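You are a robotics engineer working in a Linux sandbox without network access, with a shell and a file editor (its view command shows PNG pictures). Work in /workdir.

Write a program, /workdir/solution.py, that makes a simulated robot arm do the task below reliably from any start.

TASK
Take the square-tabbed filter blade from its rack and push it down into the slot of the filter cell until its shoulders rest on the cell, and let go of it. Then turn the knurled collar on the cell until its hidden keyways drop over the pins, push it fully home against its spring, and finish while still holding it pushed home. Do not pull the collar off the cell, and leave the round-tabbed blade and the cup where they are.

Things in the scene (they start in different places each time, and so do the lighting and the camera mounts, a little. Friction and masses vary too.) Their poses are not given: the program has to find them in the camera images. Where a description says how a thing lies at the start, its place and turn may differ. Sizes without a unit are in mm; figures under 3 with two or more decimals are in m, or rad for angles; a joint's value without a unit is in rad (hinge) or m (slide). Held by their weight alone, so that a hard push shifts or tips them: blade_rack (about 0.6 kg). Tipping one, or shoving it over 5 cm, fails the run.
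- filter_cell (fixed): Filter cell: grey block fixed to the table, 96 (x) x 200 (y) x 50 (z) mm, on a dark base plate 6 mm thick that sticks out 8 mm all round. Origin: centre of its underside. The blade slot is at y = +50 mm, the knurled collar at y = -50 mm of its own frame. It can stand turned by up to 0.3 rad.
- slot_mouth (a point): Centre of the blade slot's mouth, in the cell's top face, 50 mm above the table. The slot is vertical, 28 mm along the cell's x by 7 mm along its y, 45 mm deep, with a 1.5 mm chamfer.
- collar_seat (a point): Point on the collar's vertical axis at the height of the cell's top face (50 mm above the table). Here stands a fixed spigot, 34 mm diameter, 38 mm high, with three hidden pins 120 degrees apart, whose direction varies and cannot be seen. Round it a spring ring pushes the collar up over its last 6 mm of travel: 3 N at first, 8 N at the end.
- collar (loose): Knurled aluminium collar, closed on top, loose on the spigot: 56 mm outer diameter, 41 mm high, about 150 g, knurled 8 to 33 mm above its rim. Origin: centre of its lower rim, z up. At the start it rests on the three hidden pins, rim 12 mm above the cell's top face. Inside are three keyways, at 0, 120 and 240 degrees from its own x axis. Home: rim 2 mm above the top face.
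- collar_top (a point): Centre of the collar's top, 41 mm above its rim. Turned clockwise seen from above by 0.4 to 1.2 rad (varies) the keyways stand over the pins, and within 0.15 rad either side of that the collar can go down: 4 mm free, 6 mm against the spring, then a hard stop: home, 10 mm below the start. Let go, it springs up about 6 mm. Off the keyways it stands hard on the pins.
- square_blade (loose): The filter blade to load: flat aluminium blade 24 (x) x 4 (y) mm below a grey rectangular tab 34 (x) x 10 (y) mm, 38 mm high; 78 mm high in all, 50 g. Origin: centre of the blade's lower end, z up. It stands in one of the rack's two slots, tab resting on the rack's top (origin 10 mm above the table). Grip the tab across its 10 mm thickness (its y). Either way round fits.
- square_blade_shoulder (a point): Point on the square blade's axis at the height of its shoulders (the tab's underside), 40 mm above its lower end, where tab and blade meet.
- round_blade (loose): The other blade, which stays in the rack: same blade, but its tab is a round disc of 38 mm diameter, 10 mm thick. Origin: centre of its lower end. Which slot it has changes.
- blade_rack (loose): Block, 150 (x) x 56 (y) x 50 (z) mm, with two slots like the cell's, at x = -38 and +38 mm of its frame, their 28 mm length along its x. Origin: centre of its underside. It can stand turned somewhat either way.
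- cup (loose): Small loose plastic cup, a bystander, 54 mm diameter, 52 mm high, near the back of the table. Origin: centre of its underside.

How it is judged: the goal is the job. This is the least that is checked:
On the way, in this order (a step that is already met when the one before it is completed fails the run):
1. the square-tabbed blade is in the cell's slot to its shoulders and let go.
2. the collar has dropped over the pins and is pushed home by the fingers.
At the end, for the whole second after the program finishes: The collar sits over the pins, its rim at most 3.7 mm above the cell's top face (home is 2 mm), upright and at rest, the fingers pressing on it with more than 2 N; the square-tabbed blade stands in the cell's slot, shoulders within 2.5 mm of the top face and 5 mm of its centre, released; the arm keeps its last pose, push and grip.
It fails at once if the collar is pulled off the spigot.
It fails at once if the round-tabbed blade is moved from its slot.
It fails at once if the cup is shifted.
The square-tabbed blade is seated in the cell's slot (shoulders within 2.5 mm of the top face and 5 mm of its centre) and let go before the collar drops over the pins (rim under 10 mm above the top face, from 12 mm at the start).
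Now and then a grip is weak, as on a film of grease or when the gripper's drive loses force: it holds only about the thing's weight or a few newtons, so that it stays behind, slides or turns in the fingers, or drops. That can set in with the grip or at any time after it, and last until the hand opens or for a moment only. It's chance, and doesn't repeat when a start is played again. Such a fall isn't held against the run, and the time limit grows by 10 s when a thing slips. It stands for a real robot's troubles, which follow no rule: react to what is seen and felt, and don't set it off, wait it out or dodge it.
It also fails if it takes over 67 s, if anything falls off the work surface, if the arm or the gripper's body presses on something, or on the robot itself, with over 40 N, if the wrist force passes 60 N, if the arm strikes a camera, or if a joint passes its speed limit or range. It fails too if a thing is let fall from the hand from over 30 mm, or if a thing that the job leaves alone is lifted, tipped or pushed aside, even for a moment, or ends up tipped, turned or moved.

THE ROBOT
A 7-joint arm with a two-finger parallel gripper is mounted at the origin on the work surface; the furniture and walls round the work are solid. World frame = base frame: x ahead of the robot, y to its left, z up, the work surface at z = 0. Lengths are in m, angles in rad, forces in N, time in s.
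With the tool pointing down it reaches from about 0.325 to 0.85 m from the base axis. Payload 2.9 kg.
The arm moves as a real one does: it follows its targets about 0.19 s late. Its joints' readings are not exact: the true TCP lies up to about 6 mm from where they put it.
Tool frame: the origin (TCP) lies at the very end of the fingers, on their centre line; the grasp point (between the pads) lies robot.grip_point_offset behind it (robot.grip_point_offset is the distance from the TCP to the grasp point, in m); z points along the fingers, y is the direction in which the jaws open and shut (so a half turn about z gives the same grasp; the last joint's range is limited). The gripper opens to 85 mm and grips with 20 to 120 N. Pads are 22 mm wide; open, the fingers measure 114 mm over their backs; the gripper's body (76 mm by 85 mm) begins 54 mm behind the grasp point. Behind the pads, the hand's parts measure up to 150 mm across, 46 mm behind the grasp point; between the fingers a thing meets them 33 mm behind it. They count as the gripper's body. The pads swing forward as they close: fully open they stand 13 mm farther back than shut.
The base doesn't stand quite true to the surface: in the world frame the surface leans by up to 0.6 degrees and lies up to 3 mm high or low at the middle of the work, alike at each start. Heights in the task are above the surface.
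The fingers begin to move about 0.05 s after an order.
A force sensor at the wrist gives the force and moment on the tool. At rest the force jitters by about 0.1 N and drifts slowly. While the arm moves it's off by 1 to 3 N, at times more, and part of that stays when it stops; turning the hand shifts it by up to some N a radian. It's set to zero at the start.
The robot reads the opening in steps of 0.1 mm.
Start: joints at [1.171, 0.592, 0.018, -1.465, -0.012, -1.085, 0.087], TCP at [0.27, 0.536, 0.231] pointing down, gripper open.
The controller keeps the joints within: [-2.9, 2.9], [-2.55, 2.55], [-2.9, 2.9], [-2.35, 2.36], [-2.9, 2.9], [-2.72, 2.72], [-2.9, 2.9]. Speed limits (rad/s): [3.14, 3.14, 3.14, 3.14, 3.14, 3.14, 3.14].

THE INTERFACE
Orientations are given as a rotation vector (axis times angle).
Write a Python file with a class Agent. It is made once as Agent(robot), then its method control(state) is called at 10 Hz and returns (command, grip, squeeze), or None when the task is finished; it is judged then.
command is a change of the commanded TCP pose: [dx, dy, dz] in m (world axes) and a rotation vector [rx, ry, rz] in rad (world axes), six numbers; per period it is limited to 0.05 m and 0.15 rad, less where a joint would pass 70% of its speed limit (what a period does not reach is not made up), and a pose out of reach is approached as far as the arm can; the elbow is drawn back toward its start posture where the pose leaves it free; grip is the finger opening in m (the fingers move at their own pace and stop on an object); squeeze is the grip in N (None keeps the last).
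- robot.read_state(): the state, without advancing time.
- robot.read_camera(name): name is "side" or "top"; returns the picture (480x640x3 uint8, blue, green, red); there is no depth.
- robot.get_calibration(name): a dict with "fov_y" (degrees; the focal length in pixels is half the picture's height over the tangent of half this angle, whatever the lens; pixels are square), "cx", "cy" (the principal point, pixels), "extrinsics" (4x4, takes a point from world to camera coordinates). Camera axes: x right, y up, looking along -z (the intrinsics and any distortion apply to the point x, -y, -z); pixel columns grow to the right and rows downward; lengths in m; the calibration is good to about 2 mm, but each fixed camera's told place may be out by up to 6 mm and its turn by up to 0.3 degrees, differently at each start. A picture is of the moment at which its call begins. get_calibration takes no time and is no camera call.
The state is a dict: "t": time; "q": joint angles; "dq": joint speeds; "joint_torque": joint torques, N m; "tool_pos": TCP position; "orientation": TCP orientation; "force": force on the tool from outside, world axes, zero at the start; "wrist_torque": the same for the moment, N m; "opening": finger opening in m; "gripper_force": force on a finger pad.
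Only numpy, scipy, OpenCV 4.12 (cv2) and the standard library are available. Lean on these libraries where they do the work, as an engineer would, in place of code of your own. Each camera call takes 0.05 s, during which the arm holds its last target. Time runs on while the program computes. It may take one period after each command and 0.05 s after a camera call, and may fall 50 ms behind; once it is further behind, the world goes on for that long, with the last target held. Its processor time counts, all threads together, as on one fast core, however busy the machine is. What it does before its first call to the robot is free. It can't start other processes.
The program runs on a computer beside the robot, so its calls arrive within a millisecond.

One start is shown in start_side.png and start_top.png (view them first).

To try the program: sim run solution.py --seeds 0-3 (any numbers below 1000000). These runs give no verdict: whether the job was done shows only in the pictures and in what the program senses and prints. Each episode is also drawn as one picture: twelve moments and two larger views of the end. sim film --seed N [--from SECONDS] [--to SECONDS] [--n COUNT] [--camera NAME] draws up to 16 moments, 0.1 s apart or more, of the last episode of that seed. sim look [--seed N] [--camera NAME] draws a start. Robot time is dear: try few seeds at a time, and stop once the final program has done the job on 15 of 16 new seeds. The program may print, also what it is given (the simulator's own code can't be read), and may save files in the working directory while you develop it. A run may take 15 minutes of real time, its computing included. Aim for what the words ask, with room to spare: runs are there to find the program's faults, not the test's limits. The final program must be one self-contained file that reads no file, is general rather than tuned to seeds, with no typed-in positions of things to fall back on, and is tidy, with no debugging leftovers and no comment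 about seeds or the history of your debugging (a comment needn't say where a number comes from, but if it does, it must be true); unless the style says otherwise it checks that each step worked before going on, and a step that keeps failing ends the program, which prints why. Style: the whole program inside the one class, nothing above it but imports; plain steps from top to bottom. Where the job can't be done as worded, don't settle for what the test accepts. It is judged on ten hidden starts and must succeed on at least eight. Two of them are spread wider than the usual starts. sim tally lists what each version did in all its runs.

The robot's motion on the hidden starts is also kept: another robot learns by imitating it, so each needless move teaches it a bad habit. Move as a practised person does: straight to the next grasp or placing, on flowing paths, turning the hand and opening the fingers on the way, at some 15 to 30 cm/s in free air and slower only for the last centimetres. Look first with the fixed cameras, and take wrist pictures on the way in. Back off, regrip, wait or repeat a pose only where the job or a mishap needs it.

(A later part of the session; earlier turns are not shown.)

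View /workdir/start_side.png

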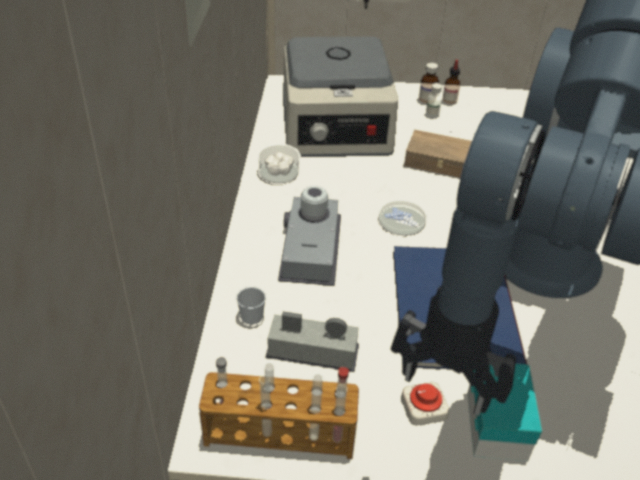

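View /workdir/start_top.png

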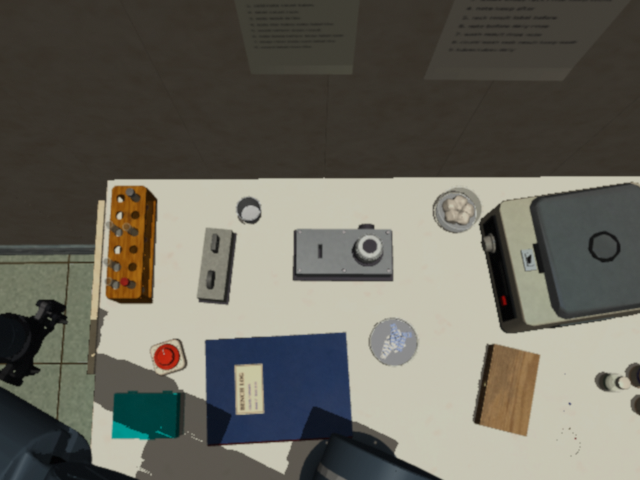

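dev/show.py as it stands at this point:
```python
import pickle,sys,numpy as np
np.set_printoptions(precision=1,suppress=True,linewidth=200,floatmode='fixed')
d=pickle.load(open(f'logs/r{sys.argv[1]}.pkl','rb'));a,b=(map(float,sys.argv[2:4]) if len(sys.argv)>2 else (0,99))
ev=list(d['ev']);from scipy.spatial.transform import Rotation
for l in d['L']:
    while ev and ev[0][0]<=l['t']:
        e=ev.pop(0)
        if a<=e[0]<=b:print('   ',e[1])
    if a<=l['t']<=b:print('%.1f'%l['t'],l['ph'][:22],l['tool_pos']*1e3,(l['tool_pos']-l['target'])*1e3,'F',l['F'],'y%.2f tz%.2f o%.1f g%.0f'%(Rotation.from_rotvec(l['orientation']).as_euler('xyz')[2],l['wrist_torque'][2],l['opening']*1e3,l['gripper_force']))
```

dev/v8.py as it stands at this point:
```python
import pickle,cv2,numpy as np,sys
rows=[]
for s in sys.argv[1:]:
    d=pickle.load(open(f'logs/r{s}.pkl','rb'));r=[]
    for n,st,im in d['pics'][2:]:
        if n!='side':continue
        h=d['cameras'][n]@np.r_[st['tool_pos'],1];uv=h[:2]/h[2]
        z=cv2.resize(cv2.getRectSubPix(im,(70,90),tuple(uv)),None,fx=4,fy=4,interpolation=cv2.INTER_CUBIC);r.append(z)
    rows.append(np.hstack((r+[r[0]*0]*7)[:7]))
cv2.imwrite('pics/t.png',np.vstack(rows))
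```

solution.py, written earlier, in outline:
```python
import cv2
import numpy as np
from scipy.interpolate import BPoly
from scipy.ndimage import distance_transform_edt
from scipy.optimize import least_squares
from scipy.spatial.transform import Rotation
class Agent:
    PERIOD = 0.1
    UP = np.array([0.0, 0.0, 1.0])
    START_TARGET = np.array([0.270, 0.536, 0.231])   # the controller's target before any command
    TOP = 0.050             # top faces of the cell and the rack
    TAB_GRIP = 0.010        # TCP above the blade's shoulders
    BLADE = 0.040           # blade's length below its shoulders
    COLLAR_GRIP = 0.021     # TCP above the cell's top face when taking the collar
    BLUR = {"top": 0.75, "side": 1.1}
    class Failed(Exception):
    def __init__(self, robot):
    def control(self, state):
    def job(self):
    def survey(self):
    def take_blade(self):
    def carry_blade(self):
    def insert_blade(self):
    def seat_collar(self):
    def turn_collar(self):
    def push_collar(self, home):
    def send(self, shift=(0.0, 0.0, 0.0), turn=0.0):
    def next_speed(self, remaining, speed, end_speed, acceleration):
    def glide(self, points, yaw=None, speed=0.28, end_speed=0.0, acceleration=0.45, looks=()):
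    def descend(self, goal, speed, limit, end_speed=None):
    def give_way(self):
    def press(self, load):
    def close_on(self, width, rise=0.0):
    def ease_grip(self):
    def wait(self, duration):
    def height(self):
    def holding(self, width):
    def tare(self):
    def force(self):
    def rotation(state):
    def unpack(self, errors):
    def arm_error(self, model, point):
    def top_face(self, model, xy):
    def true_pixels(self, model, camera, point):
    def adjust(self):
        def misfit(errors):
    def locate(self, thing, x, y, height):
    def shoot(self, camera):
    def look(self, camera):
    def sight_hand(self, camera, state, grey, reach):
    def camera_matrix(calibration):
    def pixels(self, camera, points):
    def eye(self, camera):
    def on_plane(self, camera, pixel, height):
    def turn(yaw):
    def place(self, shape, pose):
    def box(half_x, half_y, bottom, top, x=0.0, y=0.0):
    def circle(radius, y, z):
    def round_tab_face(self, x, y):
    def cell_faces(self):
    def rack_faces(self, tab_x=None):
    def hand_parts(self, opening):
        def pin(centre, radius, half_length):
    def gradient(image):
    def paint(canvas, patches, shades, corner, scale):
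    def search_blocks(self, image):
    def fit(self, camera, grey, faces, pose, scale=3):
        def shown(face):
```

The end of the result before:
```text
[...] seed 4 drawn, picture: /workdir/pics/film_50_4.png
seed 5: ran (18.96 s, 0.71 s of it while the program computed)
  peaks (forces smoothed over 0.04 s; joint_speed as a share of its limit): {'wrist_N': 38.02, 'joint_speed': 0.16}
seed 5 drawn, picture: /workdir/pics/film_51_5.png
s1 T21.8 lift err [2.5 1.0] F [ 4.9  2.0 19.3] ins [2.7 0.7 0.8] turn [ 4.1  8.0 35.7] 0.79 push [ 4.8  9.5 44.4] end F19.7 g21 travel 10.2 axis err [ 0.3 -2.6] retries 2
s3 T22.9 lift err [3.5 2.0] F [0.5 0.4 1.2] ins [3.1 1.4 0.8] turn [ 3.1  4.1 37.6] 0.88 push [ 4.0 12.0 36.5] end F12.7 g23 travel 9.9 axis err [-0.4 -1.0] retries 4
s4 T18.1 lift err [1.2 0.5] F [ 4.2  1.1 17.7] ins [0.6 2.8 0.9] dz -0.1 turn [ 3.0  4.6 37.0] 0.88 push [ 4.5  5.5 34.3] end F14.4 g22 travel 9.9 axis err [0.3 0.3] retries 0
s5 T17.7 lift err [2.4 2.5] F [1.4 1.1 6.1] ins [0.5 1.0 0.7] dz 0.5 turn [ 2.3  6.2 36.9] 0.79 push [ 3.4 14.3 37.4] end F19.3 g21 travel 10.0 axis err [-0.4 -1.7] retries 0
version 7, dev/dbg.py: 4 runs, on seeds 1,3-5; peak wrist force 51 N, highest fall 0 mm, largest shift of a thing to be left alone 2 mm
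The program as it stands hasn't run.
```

```bash
cd /workdir; python3 dev/show.py 3 6.5 14 | awk 'NR%2==0||/sight/'| cut -c1-140; python3 dev/show.py 1 17.8 22 | cut -c1-140;  python3 dev/show.py 5 12.6 18 | cut -c1-140; python3 dev/show.py 1 0 16 | grep -E 'sight|wait'
```

```text
    sight side at [461.  52. 132.]: [ 0.05 -0.15] 0.53
6.8 insert_blade/glide [460.4  52.1 123.6] [-0.4 -0.3  9.5] F [-0.1  0.4 -0.8] y0.05 tz-0.02 o9.7 g15
    sight side at [461.  52. 120.]: [ 0.05 -0.55] 0.52
6.9 insert_blade/glide [460.8  52.2 120.4] [-0.1 -0.3  8.1] F [0.0 0.0 0.0] y0.05 tz-0.01 o9.7 g15
7.2 insert_blade/glide [461.2  52.4 113.9] [ 0.3 -0.2  5.2] F [ 0.1 -0.3  0.0] y0.05 tz-0.02 o9.7 g15
7.4 insert_blade/glide [460.9  52.9 110.3] [-0.0  0.2  4.7] F [-0.1  0.1 -0.0] y0.05 tz-0.01 o9.7 g15
7.6 insert_blade/descend [460.6  53.2 106.7] [-0.3  0.5  4.6] F [-0.1 -0.1  0.1] y0.05 tz-0.01 o9.5 g29
7.8 insert_blade/descend [460.8  53.1 103.6] [-0.1  0.4  5.1] F [-0.0 -0.3  0.4] y0.05 tz-0.01 o9.7 g13
8.0 insert_blade/descend [460.9  52.7 100.1] [-0.0  0.0  5.2] F [-0.2 -0.1  0.4] y0.05 tz-0.01 o9.7 g13
8.2 insert_blade/wait [461.3  52.4  98.0] [ 0.4 -0.2 -5.9] F [ 0.9 -0.3  0.5] y0.05 tz-0.01 o9.8 g13
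8.4 insert_blade/wait [460.4  51.6  97.4] [-0.5 -1.0 -6.6] F [-2.1  0.0 -1.3] y0.05 tz-0.02 o9.6 g26
8.6 insert_blade/glide [460.5  51.5 101.9] [-0.4 -2.6 -3.1] F [-0.2  0.1  0.0] y0.05 tz-0.01 o9.6 g26
8.8 insert_blade/descend [460.4  52.9 104.0] [-0.3 -2.2  0.1] F [ 0.0  0.1 -0.2] y0.05 tz-0.01 o9.6 g26
9.0 insert_blade/descend [460.4  53.4 104.9] [-0.4 -1.7  4.6] F [ 0.2 -0.2 -0.0] y0.05 tz-0.02 o9.7 g19
9.2 insert_blade/descend [460.4  55.1 104.5] [-0.4  0.0  7.7] F [-0.3  0.0 -0.1] y0.05 tz-0.02 o9.7 g19
9.4 insert_blade/descend [464.0  57.0 102.7] [3.2 1.8 9.5] F [0.2 0.1 0.5] y0.05 tz-0.01 o9.7 g19
9.6 insert_blade/wait [464.4  55.4  99.3] [ 3.6  0.3 -5.7] F [-2.7  2.4 43.6] y0.05 tz0.02 o9.7 g25
9.8 insert_blade/wait [463.7  55.3  99.6] [ 2.9  0.2 -5.4] F [1.4 0.6 7.6] y0.05 tz-0.01 o9.6 g24
10.0 insert_blade/glide [460.3  54.8 101.1] [-0.6  1.5 -4.2] F [-0.3  0.1 -0.2] y0.05 tz-0.01 o9.6 g24
10.2 insert_blade/glide [460.8  54.6 104.3] [-0.3  4.5 -1.4] F [-0.0  0.2  0.2] y0.05 tz-0.01 o9.6 g24
10.4 insert_blade/descend [461.5  50.6 105.9] [0.4 0.5 3.8] F [-0.5 -0.6  0.0] y0.05 tz-0.01 o9.6 g24
10.6 insert_blade/descend [461.9  50.6 105.5] [0.8 0.4 7.0] F [-0.3 -0.2  0.1] y0.05 tz-0.01 o9.7 g19
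10.8 insert_blade/descend [461.0  50.4 104.1] [-0.0  0.3  9.2] F [-0.0  0.1  0.5] y0.05 tz-0.02 o9.7 g19
11.0 insert_blade [462.2  50.0  99.4] [ 1.2 -0.1 -5.0] F [-3.2  1.9 33.5] y0.05 tz-0.02 o9.7 g24
11.2 insert_blade/wait [463.4  49.8  98.7] [ 2.3 -0.4 -5.6] F [-2.5  3.6 40.1] y0.05 tz-0.01 o9.7 g25
11.4 insert_blade/wait [461.3  49.1  99.2] [ 0.2 -1.0 -5.2] F [ 0.2 -0.5  3.4] y0.05 tz-0.03 o9.6 g24
11.6 insert_blade/glide [459.3  49.2 100.6] [-4.6 -3.6 -5.1] F [ 0.1 -0.0  0.2] y0.05 tz-0.01 o9.6 g24
11.8 insert_blade/descend [459.1  49.2 103.4] [-4.8 -3.6  1.3] F [-0.8 -0.2 -0.4] y0.04 tz-0.01 o9.6 g24
12.0 insert_blade/descend [463.0  49.9 104.7] [-0.9 -2.9  6.2] F [ 0.0 -0.0  0.1] y0.04 tz-0.01 o9.7 g19
12.2 insert_blade/descend [463.0  51.8 104.1] [-0.9 -1.0  9.2] F [-0.8 -0.1  0.6] y0.05 tz-0.02 o9.7 g19
12.4 insert_blade [465.3  52.6  98.7] [ 1.4 -0.2 -5.0] F [-4.3  1.2 24.4] y0.05 tz-0.00 o9.7 g23
12.6 insert_blade/wait [466.8  52.2  98.4] [ 2.8 -0.6 -5.3] F [-2.8 -0.9 36.6] y0.05 tz-0.02 o9.7 g25
12.8 insert_blade/wait [465.9  53.2  98.9] [ 2.0  0.4 -4.8] F [1.1 0.2 8.2] y0.05 tz-0.01 o9.6 g24
13.0 insert_blade/glide [465.3  53.2  99.0] [ 4.8  0.5 -5.9] F [1.0 0.2 6.1] y0.05 tz-0.02 o9.6 g24
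13.2 insert_blade/glide [464.4  54.1 101.4] [ 6.4  1.6 -4.3] F [-0.6 -0.2  0.1] y0.05 tz-0.02 o9.6 g24
13.4 insert_blade/descend [462.0  55.3 105.4] [4.1 2.8 3.3] F [-0.3 -0.1  0.3] y0.05 tz-0.01 o9.6 g24
13.6 insert_blade/descend [458.3  53.8 104.8] [0.4 1.3 6.3] F [-0.1 -0.4 -0.0] y0.05 tz-0.01 o9.7 g19
13.8 insert_blade/descend [457.5  53.2 104.1] [-0.4  0.6  9.3] F [-0.1 -0.6  0.6] y0.05 tz-0.01 o9.7 g19
17.9 seat_collar/turn_colla [ 459.1 -115.2   70.7] [ 0.1 -1.3 -1.7] F [ 2.8 -0.7  8.4] y-0.05 tz0.00 o55.6 g20
17.9 seat_collar/turn_colla [ 459.1 -115.3   70.7] [ 0.1 -1.4 -1.6] F [ 2.0 -0.7  9.5] y-0.09 tz-0.01 o55.6 g20
18.1 seat_collar/turn_colla [ 459.1 -115.4   70.7] [ 0.0 -1.5 -1.6] F [ 1.8 -0.4 11.4] y-0.14 tz0.01 o55.6 g20
18.1 seat_collar/turn_colla [ 459.0 -115.5   70.6] [-0.0 -1.6 -1.6] F [ 1.5 -0.5 12.6] y-0.18 tz0.01 o55.6 g21
18.2 seat_collar/turn_colla [ 459.0 -115.5   70.6] [-0.1 -1.7 -1.7] F [ 1.3 -0.6 13.9] y-0.23 tz0.01 o55.6 g21
18.4 seat_collar/turn_colla [ 459.0 -115.6   70.5] [-0.1 -1.7 -1.7] F [ 1.3 -0.4 13.7] y-0.27 tz-0.01 o55.6 g21
18.4 seat_collar/turn_colla [ 459.0 -115.6   70.5] [-0.0 -1.7 -1.8] F [ 0.8 -0.4 12.7] y-0.32 tz-0.01 o55.6 g21
18.6 seat_collar/turn_colla [ 459.0 -115.6   70.3] [-0.1 -1.7 -1.9] F [ 1.3 -0.9 10.6] y-0.36 tz-0.01 o55.6 g20
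18.6 seat_collar/turn_colla [ 459.1 -115.5   70.0] [-0.0 -1.6 -2.0] F [ 2.2 -1.2  6.3] y-0.41 tz-0.02 o55.6 g20
18.8 seat_collar/turn_colla [ 459.1 -115.6   69.8] [-0.1 -1.6 -2.0] F [ 2.8 -3.1 -0.7] y-0.45 tz-0.07 o55.6 g19
18.9 seat_collar/push_colla [ 459.0 -115.7   69.3] [-0.3 -1.6 -1.4] F [ 4.0 -2.9 -1.4] y-0.49 tz-0.06 o55.6 g19
18.9 seat_collar/push_colla [ 459.0 -115.8   69.0] [-0.5 -1.6 -0.7] F [ 4.2 -3.1 -1.7] y-0.52 tz-0.07 o55.6 g19
19.1 seat_collar/push_colla [ 459.0 -115.8   69.0] [-0.6 -1.5  0.3] F [ 4.1 -3.1 -2.2] y-0.53 tz-0.06 o55.6 g19
19.1 seat_collar/push_colla [ 459.0 -115.8   69.0] [-0.7 -1.3  1.3] F [ 3.7 -4.3 -2.0] y-0.54 tz-0.06 o55.6 g19
19.2 seat_collar/push_colla [ 459.4 -115.4   68.7] [-0.4 -0.7  1.9] F [ 3.0 -9.1 -0.6] y-0.54 tz-0.12 o55.6 g19
19.4 seat_collar/push_colla [ 459.8 -115.2   68.1] [-0.1 -0.1  2.4] F [ 2.3 -9.1  0.0] y-0.54 tz-0.08 o55.6 g19
19.4 seat_collar/push_colla [ 459.8 -115.2   67.4] [-0.1  0.3  2.7] F [ 1.2 -9.5  0.1] y-0.54 tz-0.08 o55.6 g19
19.6 seat_collar/push_colla [ 459.9 -115.2   66.5] [0.0 0.5 2.8] F [-2.3 -7.0  2.5] y-0.54 tz-0.07 o55.6 g20
19.6 seat_collar/push_colla [ 459.9 -115.2   65.6] [0.1 0.7 2.1] F [-1.3 -5.9  3.1] y-0.54 tz-0.08 o55.6 g20
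19.8 seat_collar/push_colla [ 459.9 -115.2   64.6] [0.1 0.8 1.5] F [-1.5 -5.0  3.7] y-0.54 tz-0.09 o55.6 g20
19.9 seat_collar/push_colla [ 459.9 -115.2   63.7] [0.1 0.9 0.9] F [-0.9 -3.1  4.0] y-0.54 tz-0.09 o55.6 g20
19.9 seat_collar/push_colla [ 459.8 -115.2   62.9] [0.1 0.9 0.3] F [-0.0 -1.7  4.3] y-0.53 tz-0.10 o55.6 g20
20.1 seat_collar/push_colla [ 459.8 -115.2   62.2] [ 0.0  0.8 -0.1] F [ 0.8 -0.4  4.6] y-0.53 tz-0.09 o55.6 g20
20.1 seat_collar/push_colla [ 459.5 -115.4   61.5] [-0.2  0.7 -0.5] F [1.0 0.1 5.1] y-0.53 tz-0.07 o55.6 g20
20.2 seat_collar/push_colla [ 459.1 -115.6   60.9] [-0.7  0.5 -0.9] F [1.4 0.0 5.6] y-0.53 tz-0.09 o55.6 g20
20.4 seat_collar/push_colla [ 459.1 -115.6   60.7] [-0.7  0.4 -1.1] F [-0.1  2.4 19.6] y-0.53 tz-0.07 o55.6 g21
20.4 seat_collar/push_colla [ 459.0 -115.6   60.7] [-0.7  0.3 -1.7] F [-1.4  5.1 32.1] y-0.53 tz-0.07 o55.6 g23
20.6 seat_collar/push_colla [ 459.1 -115.7   60.6] [-0.6 -0.0 -3.1] F [-1.6  6.9 44.4] y-0.53 tz-0.07 o55.6 g24
20.6 seat_collar/push_colla [ 459.1 -115.7   60.6] [-0.5 -0.2 -3.9] F [-1.5  5.4 37.8] y-0.53 tz-0.07 o55.6 g23
20.8 seat_collar/push_colla [ 459.1 -115.7   60.6] [-0.6 -0.2 -3.9] F [ 0.9  1.9 22.7] y-0.53 tz-0.09 o55.6 g22
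20.9 seat_collar/push_colla [ 458.9 -115.7   60.7] [-0.8 -0.2 -3.7] F [ 3.0 -0.8  9.7] y-0.53 tz-0.09 o55.6 g20
20.9 seat_collar/push_colla [ 458.9 -115.7   60.8] [-0.9 -0.1 -3.3] F [ 4.1 -2.5  4.5] y-0.53 tz-0.08 o55.6 g20
21.1 seat_collar/push_colla [ 458.9 -115.7   60.9] [-1.1 -0.1 -3.0] F [ 4.6 -2.6  4.4] y-0.53 tz-0.07 o55.6 g20
21.1 seat_collar/push_colla [ 458.8 -115.7   61.0] [-1.3  0.0 -2.6] F [ 4.8 -2.7  4.5] y-0.53 tz-0.07 o55.6 g20
21.2 seat_collar/push_colla [ 458.9 -115.7   60.8] [-1.3  0.1 -2.6] F [ 2.9 -1.6  6.1] y-0.53 tz-0.06 o55.6 g20
21.4 seat_collar/push_colla [ 458.9 -115.7   60.7] [-1.3  0.1 -2.6] F [ 1.9 -0.3 12.5] y-0.53 tz-0.07 o55.6 g21
21.4 seat_collar/push_colla [ 458.9 -115.7   60.7] [-1.3  0.1 -2.5] F [ 1.0  0.7 16.2] y-0.53 tz-0.06 o55.6 g21
21.6 seat_collar/push_colla [ 458.9 -115.7   60.7] [-1.3  0.1 -2.6] F [ 0.6  1.4 18.4] y-0.53 tz-0.06 o55.6 g21
21.6 seat_collar/push_colla [ 458.9 -115.7   60.7] [-1.3  0.0 -2.6] F [ 0.2  1.5 19.4] y-0.53 tz-0.05 o55.6 g21
21.8  [ 458.9 -115.7   60.7] [-1.3  0.0 -2.6] F [ 0.2  1.5 19.7] y-0.53 tz-0.07 o55.6 g21
12.7 seat_collar/turn_colla [427.6  46.3  70.0] [ 0.4 -0.1  0.8] F [ 0.1 -6.2 18.0] y-0.13 tz-0.01 o55.7 g22
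12.8 seat_collar/turn_colla [427.6  46.3  69.9] [ 0.3  0.0 -0.1] F [ 0.1 -4.4 32.5] y-0.15 tz0.04 o55.7 g22
12.9 seat_collar/turn_colla [427.5  46.1  69.8] [ 0.2 -0.3 -1.3] F [ 1.7  3.5 36.9] y-0.17 tz-0.00 o55.7 g23
13.0 seat_collar/turn_colla [427.1  45.6  69.8] [-0.3 -0.9 -2.2] F [ 2.3  2.6 33.4] y-0.20 tz-0.01 o55.7 g22
13.1 seat_collar/turn_colla [426.9  45.2  69.9] [-0.4 -1.3 -2.3] F [-0.1  1.4 24.1] y-0.23 tz-0.04 o55.7 g22
13.2 seat_collar/turn_colla [427.1  45.0  70.0] [-0.2 -1.5 -2.2] F [-1.3  0.6 14.9] y-0.27 tz-0.06 o55.7 g21
13.3 seat_collar/turn_colla [426.9  45.0  70.1] [-0.5 -1.4 -2.0] F [0.6 0.2 6.9] y-0.31 tz-0.10 o55.7 g20
13.4 seat_collar/turn_colla [426.5  45.1  70.1] [-0.9 -1.4 -1.9] F [0.3 0.4 6.6] y-0.35 tz-0.11 o55.7 g20
13.5 seat_collar/turn_colla [426.3  45.1  70.1] [-1.0 -1.4 -1.8] F [0.1 0.4 8.3] y-0.40 tz-0.11 o55.7 g20
13.6 seat_collar/turn_colla [426.4  45.0  70.0] [-1.0 -1.5 -1.7] F [-0.3  0.4 10.6] y-0.44 tz-0.11 o55.7 g20
13.7 seat_collar/turn_colla [426.5  44.9  70.0] [-0.8 -1.6 -1.7] F [-0.2  0.3 12.0] y-0.49 tz-0.12 o55.7 g21
13.8 seat_collar/turn_colla [426.6  44.8  70.0] [-0.7 -1.6 -1.7] F [-0.0  0.1 13.3] y-0.53 tz-0.11 o55.7 g21
13.9 seat_collar/turn_colla [426.7  44.8  70.0] [-0.7 -1.7 -1.7] F [-0.3  0.3 13.8] y-0.58 tz-0.11 o55.7 g21
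14.0 seat_collar/turn_colla [426.7  44.7  69.9] [-0.6 -1.7 -1.8] F [-0.1  0.4 14.2] y-0.62 tz-0.11 o55.7 g21
14.1 seat_collar/turn_colla [426.7  44.7  69.9] [-0.6 -1.8 -1.8] F [-0.2  0.2 13.5] y-0.67 tz-0.13 o55.7 g21
14.2 seat_collar/turn_colla [426.7  44.7  69.8] [-0.6 -1.8 -1.8] F [-0.4  0.3 13.1] y-0.71 tz-0.12 o55.7 g21
14.3 seat_collar/turn_colla [426.6  44.7  69.7] [-0.7 -1.8 -1.9] F [ 0.2  0.3 10.8] y-0.76 tz-0.15 o55.7 g21
14.4 seat_collar/turn_colla [426.4  44.8  69.5] [-1.0 -1.7 -2.0] F [0.3 0.2 7.4] y-0.80 tz-0.18 o55.7 g20
14.5 seat_collar/turn_colla [425.9  44.8  69.0] [-1.5 -1.6 -2.2] F [ 1.6 -0.2 -1.4] y-0.85 tz-0.20 o55.7 g20
14.6 seat_collar/push_colla [425.9  44.9  68.7] [-1.5 -1.6 -1.5] F [ 1.4 -0.3 -0.8] y-0.89 tz-0.20 o55.7 g20
14.7 seat_collar/push_colla [425.8  44.7  68.8] [-1.6 -1.7 -0.4] F [ 1.7 -0.8 -1.6] y-0.91 tz-0.21 o55.7 g20
14.8 seat_collar/push_colla [426.1  45.2  69.2] [-1.3 -1.2  1.0] F [ 1.2 -1.3 -0.8] y-0.93 tz-0.22 o55.7 g20
14.9 seat_collar/push_colla [426.1  45.2  69.2] [-1.3 -1.2  2.0] F [ 1.1 -0.8 -1.6] y-0.93 tz-0.22 o55.7 g20
15.0 seat_collar/push_colla [426.2  44.6  69.2] [-1.2 -1.9  3.0] F [ 0.1 -0.2 -0.9] y-0.93 tz-0.22 o55.7 g20
15.1 seat_collar/push_colla [426.6  45.6  68.6] [-0.8 -0.5  3.4] F [ 1.1 -9.6  0.4] y-0.93 tz-0.22 o55.7 g20
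15.2 seat_collar/push_colla [426.8  45.7  68.2] [-0.7  0.1  4.0] F [  0.6 -13.6   1.6] y-0.92 tz-0.22 o55.7 g20
15.3 seat_collar/push_colla [427.0  45.7  67.5] [-0.4  0.6  4.3] F [ -1.7 -14.3   1.4] y-0.92 tz-0.21 o55.7 g20
15.4 seat_collar/push_colla [427.6  45.7  66.6] [0.3 1.1 3.8] F [ -2.2 -13.4   1.7] y-0.92 tz-0.20 o55.7 g20
15.5 seat_collar/push_colla [427.6  45.6  65.7] [0.4 1.4 3.1] F [ -2.3 -11.3   4.4] y-0.92 tz-0.20 o55.7 g20
15.6 seat_collar/push_colla [427.6  45.6  64.8] [0.4 1.7 2.5] F [-2.2 -9.3  4.6] y-0.92 tz-0.21 o55.7 g20
15.7 seat_collar/push_colla [427.6  45.6  64.0] [0.5 2.0 1.9] F [-1.5 -7.6  4.9] y-0.92 tz-0.22 o55.7 g20
15.8 seat_collar/push_colla [427.6  45.6  63.3] [0.5 2.1 1.5] F [-1.2 -5.7  5.0] y-0.92 tz-0.22 o55.7 g20
15.9 seat_collar/push_colla [427.6  45.6  62.6] [0.5 2.2 1.1] F [-0.4 -4.6  5.4] y-0.92 tz-0.22 o55.7 g20
16.0 seat_collar/push_colla [427.6  45.5  62.0] [0.5 2.3 0.7] F [-0.4 -3.3  5.6] y-0.92 tz-0.21 o55.7 g20
16.1 seat_collar/push_colla [427.6  45.5  61.4] [0.5 2.4 0.3] F [ 0.1 -2.6  6.2] y-0.92 tz-0.20 o55.7 g20
16.2 seat_collar/push_colla [427.6  45.5  60.9] [0.5 2.4 0.0] F [ 0.5 -1.9  6.4] y-0.92 tz-0.22 o55.7 g20
16.3 seat_collar/push_colla [427.5  45.5  60.4] [ 0.5  2.4 -0.3] F [ 0.9 -1.3  6.5] y-0.92 tz-0.22 o55.7 g20
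16.4 seat_collar/push_colla [427.5  45.5  60.1] [ 0.5  2.4 -0.4] F [-0.3  0.3 15.0] y-0.92 tz-0.20 o55.7 g21
16.5 seat_collar/push_colla [427.5  45.5  60.0] [ 0.5  2.3 -0.8] F [-2.1  2.3 27.7] y-0.92 tz-0.19 o55.7 g22
16.6 seat_collar/push_colla [427.5  45.5  60.0] [ 0.6  2.2 -1.7] F [-3.4  3.4 37.4] y-0.92 tz-0.20 o55.7 g23
16.7 seat_collar/push_colla [427.5  45.5  60.0] [ 0.7  2.1 -2.0] F [-2.5  2.2 28.8] y-0.92 tz-0.19 o55.7 g22
16.8 seat_collar/push_colla [427.5  45.5  60.1] [ 0.7  2.2 -1.9] F [-0.4  0.8 18.7] y-0.92 tz-0.20 o55.7 g21
16.9 seat_collar/push_colla [427.5  45.5  60.2] [ 0.6  2.2 -1.7] F [ 1.4 -0.4 11.2] y-0.92 tz-0.21 o55.7 g21
17.0 seat_collar/push_colla [427.5  45.5  60.2] [ 0.6  2.2 -1.5] F [ 1.9 -0.6  8.5] y-0.92 tz-0.21 o55.7 g20
17.1 seat_collar/push_colla [427.5  45.5  60.2] [ 0.6  2.2 -1.3] F [ 1.9 -0.4  9.3] y-0.92 tz-0.21 o55.7 g21
17.2 seat_collar/push_colla [427.5  45.5  60.2] [ 0.5  2.2 -1.2] F [ 1.4  0.0 11.9] y-0.92 tz-0.21 o55.7 g21
17.3 seat_collar/push_colla [427.5  45.5  60.1] [ 0.6  2.2 -1.2] F [ 0.9  0.4 14.7] y-0.92 tz-0.22 o55.7 g21
17.4 seat_collar/push_colla [427.5  45.5  60.1] [ 0.6  2.2 -1.2] F [ 0.3  0.7 17.0] y-0.92 tz-0.20 o55.7 g21
17.5 seat_collar/push_colla [427.5  45.5  60.1] [ 0.6  2.2 -1.2] F [-0.2  0.8 18.4] y-0.92 tz-0.21 o55.7 g21
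17.6 seat_collar/push_colla [427.5  45.5  60.1] [ 0.6  2.2 -1.2] F [-0.2  1.0 19.1] y-0.92 tz-0.19 o55.7 g21
17.7  [427.5  45.5  60.1] [ 0.6  2.2 -1.2] F [-0.3  1.0 19.3] y-0.92 tz-0.20 o55.7 g21
    sight top at [269. 536. 231.]: [-1.05 -0.85] 0.53
    sight side at [269. 536. 231.]: [-2.05 -1.05] 0.48
    sight top at [391. 395. 226.]: [0.45 0.55] 0.53
    sight top at [442. 329. 218.]: [0.35 0.15] 0.70
    sight side at [494. 265. 202.]: [ 0.75 -0.95] 0.64
    sight side at [541. 209. 176.]: [0.05 0.35] 0.67
    sight side at [568. 190. 114.]: [-0.35 -0.05] 0.61
    sight side at [487.  63. 170.]: [-0.55 -0.95] 0.46
    sight side at [443.  -5. 158.]: [0.15 0.45] 0.35
    sight side at [433. -16. 133.]: [1.05 1.05] 0.41
    sight side at [431. -18. 121.]: [-0.05  0.65] 0.43
9.2 insert_blade/wait [431.4 -17.7  98.9] [-0.1 -0.8 -5.4] F [-4.6  4.4 45.6] y0.26 tz-0.01 o9.7 g25
9.3 insert_blade/wait [431.1 -17.7  99.0] [-0.3 -0.8 -5.4] F [-2.4  4.7 35.0] y0.27 tz-0.02 o9.7 g25
9.4 insert_blade/wait [431.0 -17.6  99.1] [-0.4 -0.8 -5.2] F [-1.6  4.4 26.3] y0.27 tz-0.00 o9.7 g25
9.5 insert_blade/wait [430.9 -17.6  99.3] [-0.5 -0.7 -5.0] F [ 0.3  3.3 16.1] y0.27 tz-0.03 o9.6 g24
10.8 insert_blade/wait [432.6 -14.9  98.6] [ 1.8 -0.5 -5.8] F [-5.2  6.2 58.5] y0.27 tz-0.02 o9.7 g28
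10.9 insert_blade/wait [432.6 -14.9  98.7] [ 1.9 -0.4 -5.7] F [-4.1  5.7 36.7] y0.27 tz-0.00 o9.7 g25
11.0 insert_blade/wait [432.8 -15.3  98.9] [ 2.1 -0.9 -5.4] F [1.0 0.8 5.7] y0.27 tz-0.02 o9.6 g24
11.1 insert_blade/wait [431.1 -15.3  99.2] [ 0.3 -0.9 -5.1] F [-0.3  0.0 -0.1] y0.27 tz-0.02 o9.6 g24
    sight side at [452. -94. 135.]: [ 0.45 -0.15] 0.40
    sight side at [ 459. -112.  112.]: [ 0.15 -0.35] 0.37
```

```bash
cd /workdir; cat > dev/est.py <<'E'
import pickle,sys,numpy as np,cv2
sys.path.insert(0,'.');from solution import Agent
np.set_printoptions(precision=1,suppress=True,linewidth=200,floatmode='fixed')
def load(s,cls=Agent):
    d=pickle.load(open(f'logs/r{s}.pkl','rb'));a=cls.__new__(cls);a.__dict__.update(d);L=d['L']
    T=[l for l in L if 'turn' in l['ph'] or 'push' in l['ph']];i=next(i for i,l in enumerate(T) if T[0]['tool_pos'][2]-l['tool_pos'][2]>.009)
    T=T[:i+5];a.truth=np.mean([l['tool_pos'][:2]+np.clip(l['F'][:2]/12e3,-.001,.001) for l in T[max(i-22,5):]],0);return a
if __name__=='__main__':
  for s in sys.argv[1:]:
    a=load(s);print('seed',s,'truth',a.truth*1e3,'final est err',(a.locate('cell',0,-.05,0)[:2]-a.truth)*1e3,'z',a.locate('cell',0,-.05,0)[2].round(4))
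    for cam,p,px in a.hand_sightings:
        sh=px-a.pixels(cam,p);c=[t[2] for t in a.thing_sightings if t[:2]==(cam,'cell')][0]
        e=a.on_plane(cam,c-sh,.05)+a.turn(a.yaws['cell'])@[0,-.05,0]
        print('   ',cam,(p*1e3-[0,0,60]),sh,(e[:2]-a.truth)*1e3)
E
python3 dev/est.py 0 1 2 3 4 5; python3 dev/show.py 3 3.9 6.8 | cut -c1-140; python3 dev/v8.py 3 1
```

View /workdir/pics/t.png

```text
seed 0 truth [446.1   7.5] final est err [-0.0 -0.2] z 0.0482
    top [269.0 536.3 230.9] [-0.2 -5.6] [-7.8 -2.8]
    side [269.1 536.3 230.9] [-1.8  0.8] [-5.6  3.8]
    top [356.0 443.6 227.5] [ 0.4 -5.1] [-6.7 -1.6]
    top [394.9 401.4 222.1] [ 0.7 -4.6] [-5.6 -0.8]
    side [430.9 360.3 208.3] [-0.5  0.7] [-3.1  4.4]
    side [473.0 309.1 173.5] [0.3 1.1] [-1.5  3.2]
    side [480.0 190.5 161.6] [0.5 1.1] [-1.2  3.2]
    side [478.3 122.6 149.5] [0.8 1.2] [-0.6  3.0]
    side [474.9 103.4 107.2] [0.9 1.3] [-0.3  2.7]
    side [459.6  41.1 136.2] [0.3 1.8] [-1.4  1.1]
seed 1 truth [ 459.4 -115.6] final est err [-0.7  2.6] z 0.0485
    top [269.0 536.3 230.9] [-3.5  0.0] [-4.8 -2.2]
    side [269.1 536.3 230.9] [-3.1 -4.4] [-8.7  7.1]
    top [390.8 395.0 225.7] [-2.6  0.4] [-4.0 -0.5]
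    top [442.4 329.5 217.8] [-2.1  0.6] [-3.6  0.6]
    side [493.6 265.3 202.4] [-0.1 -4.5] [-2.6  7.8]
    side [541.3 208.6 176.3] [ 0.2 -4.1] [-1.9  6.4]
    side [568.2 189.8 114.0] [ 0.0 -4.1] [-2.3  6.6]
    side [487.1  62.7 170.1] [-0.1 -4.9] [-2.6  9.0]
    side [442.5  -4.8 158.0] [ 0.1 -4.3] [-2.1  7.2]
    side [433.2 -16.0 133.3] [ 1.1 -3.4] [-0.1  4.1]
    side [431.3 -17.8 120.6] [ 0.3 -3.4] [-1.7  4.1]
    side [452.2 -93.5 135.0] [ 1.1 -3.9] [-0.2  5.9]
    side [ 459.0 -112.4  112.0] [ 1.0 -4.1] [-0.4  6.5]
seed 2 truth [512.8 -98.0] final est err [ 0.0 -0.9] z 0.047
    top [269.0 536.3 230.9] [-1.3 -5.0] [-5.3 -3.7]
    side [269.1 536.3 231.0] [-8.3  1.8] [-8.5  2.5]
    top [335.6 457.6 223.4] [-0.9 -4.6] [-4.4 -3.0]
    top [388.5 396.3 214.1] [-0.7 -4.2] [-3.6 -2.5]
    side [411.5 366.9 202.7] [-6.2  1.8] [-4.2  2.8]
    side [444.6 325.2 165.0] [-5.9  1.5] [-3.6  3.7]
    side [453.1 312.2 111.8] [-6.3  2.4] [-4.2  0.7]
    side [510.8 115.1 166.2] [-4.7  1.6] [-1.2  3.4]
    side [530.6   5.2 151.4] [-4.7  1.4] [-1.2  4.0]
    side [537.4  -0.7 101.8] [-4.3  1.3] [-0.5  4.3]
    side [524.1 -77.3 133.3] [-4.7  1.6] [-1.2  3.3]
seed 3 truth [465.7 -47.6] final est err [0.5 1.0] z 0.0457
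    top [269.0 536.3 230.9] [ 2.6 -2.1] [-3.4 -2.0]
    side [269.1 536.3 230.9] [-2.6 -4.2] [-5.5  0.4]
    top [332.7 422.6 224.3] [ 3.0 -1.9] [-3.2 -1.1]
    top [371.8 349.9 211.6] [ 3.3 -1.7] [-2.7 -0.5]
    side [399.9 302.1 203.3] [-0.8 -4.7] [-2.1  2.3]
    side [428.1 247.9 166.8] [-0.8 -4.5] [-2.1  1.8]
    side [434.2 235.5 112.7] [-0.6 -4.7] [-1.8  2.6]
    side [457.7 119.8 168.6] [-0.1 -5.9] [-1.1  6.1]
    side [462.4  63.9 159.5] [ 0.5 -5.9] [0.2 6.4]
    side [460.9  52.0 131.8] [ 0.3 -5.7] [-0.2  5.7]
    side [460.8  52.2 120.4] [ 0.3 -6.1] [-0.3  7.0]
    side [461.5 -24.3 130.9] [-0.4 -5.8] [-1.6  5.8]
    side [467.2 -45.7 109.1] [ 0.6 -9.0] [-0.6 15.6]
seed 4 truth [ 465.9 -126.1] final est err [-0.6 -0.9] z 0.0486
    top [269.0 536.3 230.9] [ 0.1 -0.6] [-6.4 -2.4]
    side [269.1 536.3 230.9] [-4.1 -3.8] [-6.7  9.8]
    top [396.5 443.9 226.9] [1.1 0.0] [-5.0 -0.3]
    top [465.1 396.1 215.6] [1.4 0.9] [-3.1 -0.0]
    side [511.6 363.4 201.9] [-1.5 -2.7] [-1.0  7.0]
    side [562.4 322.6 171.2] [-1.3 -2.7] [-0.6  6.9]
    side [579.2 316.6 113.2] [-1.6 -2.8] [-1.3  7.1]
    side [521.9  87.7 168.5] [-0.9 -1.4] [0.5 2.7]
    side [496.8 -15.1 155.5] [-1.2 -1.0] [0.1 1.4]
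    side [491.6 -27.3 132.1] [-1.0 -0.9] [0.6 0.9]
    side [490.4 -28.4 120.5] [-1.3 -0.9] [-0.0  1.0]
    side [ 473.5 -102.1  133.4] [-1.7 -1.3] [-1.1  2.3]
    side [ 466.1 -127.9  112.7] [-1.1 -0.8] [0.3 0.7]
seed 5 truth [426.9  45.0] final est err [0.4 1.8] z 0.0479
    top [269.0 536.3 230.9] [ 1.2 -2.7] [-6.1  0.4]
    side [269.1 536.3 230.9] [-2.2 -4.5] [-2.9  8.4]
    top [319.2 450.0 224.0] [ 1.5 -2.4] [-5.3  1.1]
    top [347.1 400.7 214.4] [ 1.7 -1.8] [-4.0  1.4]
    side [374.7 356.5 203.5] [-1.1 -3.9] [-0.9  6.6]
    side [394.1 322.0 176.6] [-1.0 -4.1] [-0.7  7.2]
    side [401.5 303.5 110.8] [-1.1 -4.0] [-0.7  6.9]
    side [427.8 220.0 166.6] [-0.9 -3.8] [-0.5  6.3]
    side [439.7 159.0 159.2] [-0.4 -3.8] [0.5 6.5]
    side [440.1 146.0 130.3] [-0.6 -3.2] [0.1 4.9]
    side [439.9 146.2 119.6] [-0.7 -3.6] [-0.0  5.8]
    side [428.7  72.1 131.4] [-0.3 -2.7] [0.8 3.4]
    side [428.3  46.2 111.2] [-0.3 -2.7] [0.8 3.6]
3.9 take_blade/glide [434.0 237.4  61.5] [-0.3  0.5  3.2] F [ 0.5 -0.9  0.0] y0.35 tz-0.00 o18.0 g0
4.0 take_blade/close_on [434.2 237.2  60.5] [-0.1  0.2 -2.8] F [0.0 0.0 0.0] y0.35 tz-0.01 o18.0 g0
4.1 take_blade/close_on [434.1 236.9  59.5] [-0.2  0.0 -3.9] F [-0.1  0.0 -0.2] y0.35 tz-0.01 o12.1 g0
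4.2 take_blade/glide [434.4 236.7  59.6] [ 0.1 -0.3 -5.2] F [ 0.0  0.1 -0.4] y0.36 tz0.00 o9.6 g27
4.3 take_blade/glide [434.6 236.4  59.6] [ 0.3 -0.5 -8.3] F [-0.1 -0.1 -0.4] y0.36 tz-0.01 o9.6 g27
4.4 take_blade/glide [434.8 236.4  59.7] [  0.5  -0.5 -12.7] F [-0.5 -0.1 -1.0] y0.36 tz-0.01 o9.6 g27
4.5 take_blade/glide [434.3 236.3  62.7] [  0.1  -0.7 -15.6] F [-0.4  0.2 -0.9] y0.36 tz-0.01 o9.7 g15
4.6 take_blade/glide [433.9 236.2  67.6] [ -0.4  -0.7 -17.7] F [-0.1  0.0 -0.7] y0.36 tz-0.01 o9.7 g15
4.7 take_blade/glide [433.3 236.1  73.3] [ -1.0  -0.8 -19.0] F [-0.2  0.4 -0.7] y0.36 tz-0.02 o9.7 g15
4.8 take_blade/glide [432.1 235.6  79.4] [ -2.2  -1.3 -20.0] F [-0.2  0.4 -0.8] y0.35 tz0.01 o9.7 g15
4.9 take_blade/glide [430.6 234.9  85.6] [ -3.7  -2.0 -22.7] F [-0.5  0.0 -1.2] y0.35 tz-0.01 o9.7 g15
5.0 take_blade/glide [431.6 235.8  92.8] [ -2.6  -1.2 -27.0] F [ 0.0  0.4 -1.0] y0.35 tz-0.02 o9.7 g15
5.1 take_blade/glide [433.6 235.1 101.4] [ -0.7  -1.8 -26.9] F [ 0.6 -0.6 -0.7] y0.35 tz-0.01 o9.7 g15
5.2 carry_blade/glide [433.8 235.3 111.4] [ -1.9   8.8 -32.4] F [-0.4 -0.5 -0.7] y0.35 tz-0.01 o9.7 g15
5.3 carry_blade/glide [434.3 236.1 121.9] [ -4.6  31.2 -31.8] F [ 0.2  0.1 -0.4] y0.35 tz-0.01 o9.7 g15
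5.4 carry_blade/glide [434.1 232.6 133.3] [ -8.6  54.7 -26.8] F [-0.0  0.4 -0.5] y0.34 tz-0.02 o9.7 g15
5.5 carry_blade/glide [436.0 222.2 146.1] [-10.5  71.7 -17.5] F [-1.5  1.8 -0.8] y0.32 tz-0.01 o9.7 g15
5.6 carry_blade/glide [444.8 200.1 157.8] [-5.7 77.4 -6.7] F [-0.0  0.6 -0.1] y0.28 tz-0.02 o9.7 g15
5.7 carry_blade/glide [451.5 173.9 165.2] [-2.3 74.8  2.0] F [-0.5  1.0  1.1] y0.24 tz-0.01 o9.7 g15
5.8 carry_blade/glide [454.8 146.3 168.0] [-1.7 66.6  8.1] F [ 0.1 -0.3 -0.5] y0.19 tz-0.01 o9.7 g15
    sight side at [458. 120. 169.]: [ 0.15 -1.15] 0.53
5.9 carry_blade/glide [457.7 119.8 168.6] [-0.9 55.0 13.8] F [-1.2  0.2 -0.3] y0.15 tz-0.01 o9.7 g15
6.1 carry_blade/glide [459.3  88.5 167.4] [-0.7 33.1 19.8] F [-0.3 -1.8 -0.2] y0.10 tz-0.01 o9.7 g15
6.2 carry_blade/glide [460.5  76.9 165.7] [ 0.1 24.5 26.2] F [-0.6 -0.1  0.1] y0.08 tz-0.02 o9.7 g15
    sight side at [462.  64. 160.]: [ 0.55 -0.65] 0.46
6.3 insert_blade/glide [462.4  63.9 159.5] [ 1.9 11.5 27.0] F [-0.3  0.5 -0.2] y0.06 tz-0.01 o9.7 g15
6.4 insert_blade/glide [460.4  50.9 145.5] [-0.2 -1.6 19.3] F [-0.2 -0.9 -1.2] y0.04 tz-0.03 o9.7 g15
6.5 insert_blade/glide [460.5  51.4 138.3] [-0.2 -1.1 17.2] F [-0.6 -0.1 -0.5] y0.05 tz-0.01 o9.7 g15
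    sight side at [461.  52. 132.]: [ 0.05 -0.15] 0.53
6.6 insert_blade/glide [460.9  52.0 131.8] [ 0.1 -0.5 14.4] F [ 0.0  0.4 -0.2] y0.05 tz-0.02 o9.7 g15
6.8 insert_blade/glide [460.4  52.1 123.6] [-0.4 -0.3  9.5] F [-0.1  0.4 -0.8] y0.05 tz-0.02 o9.7 g15
```

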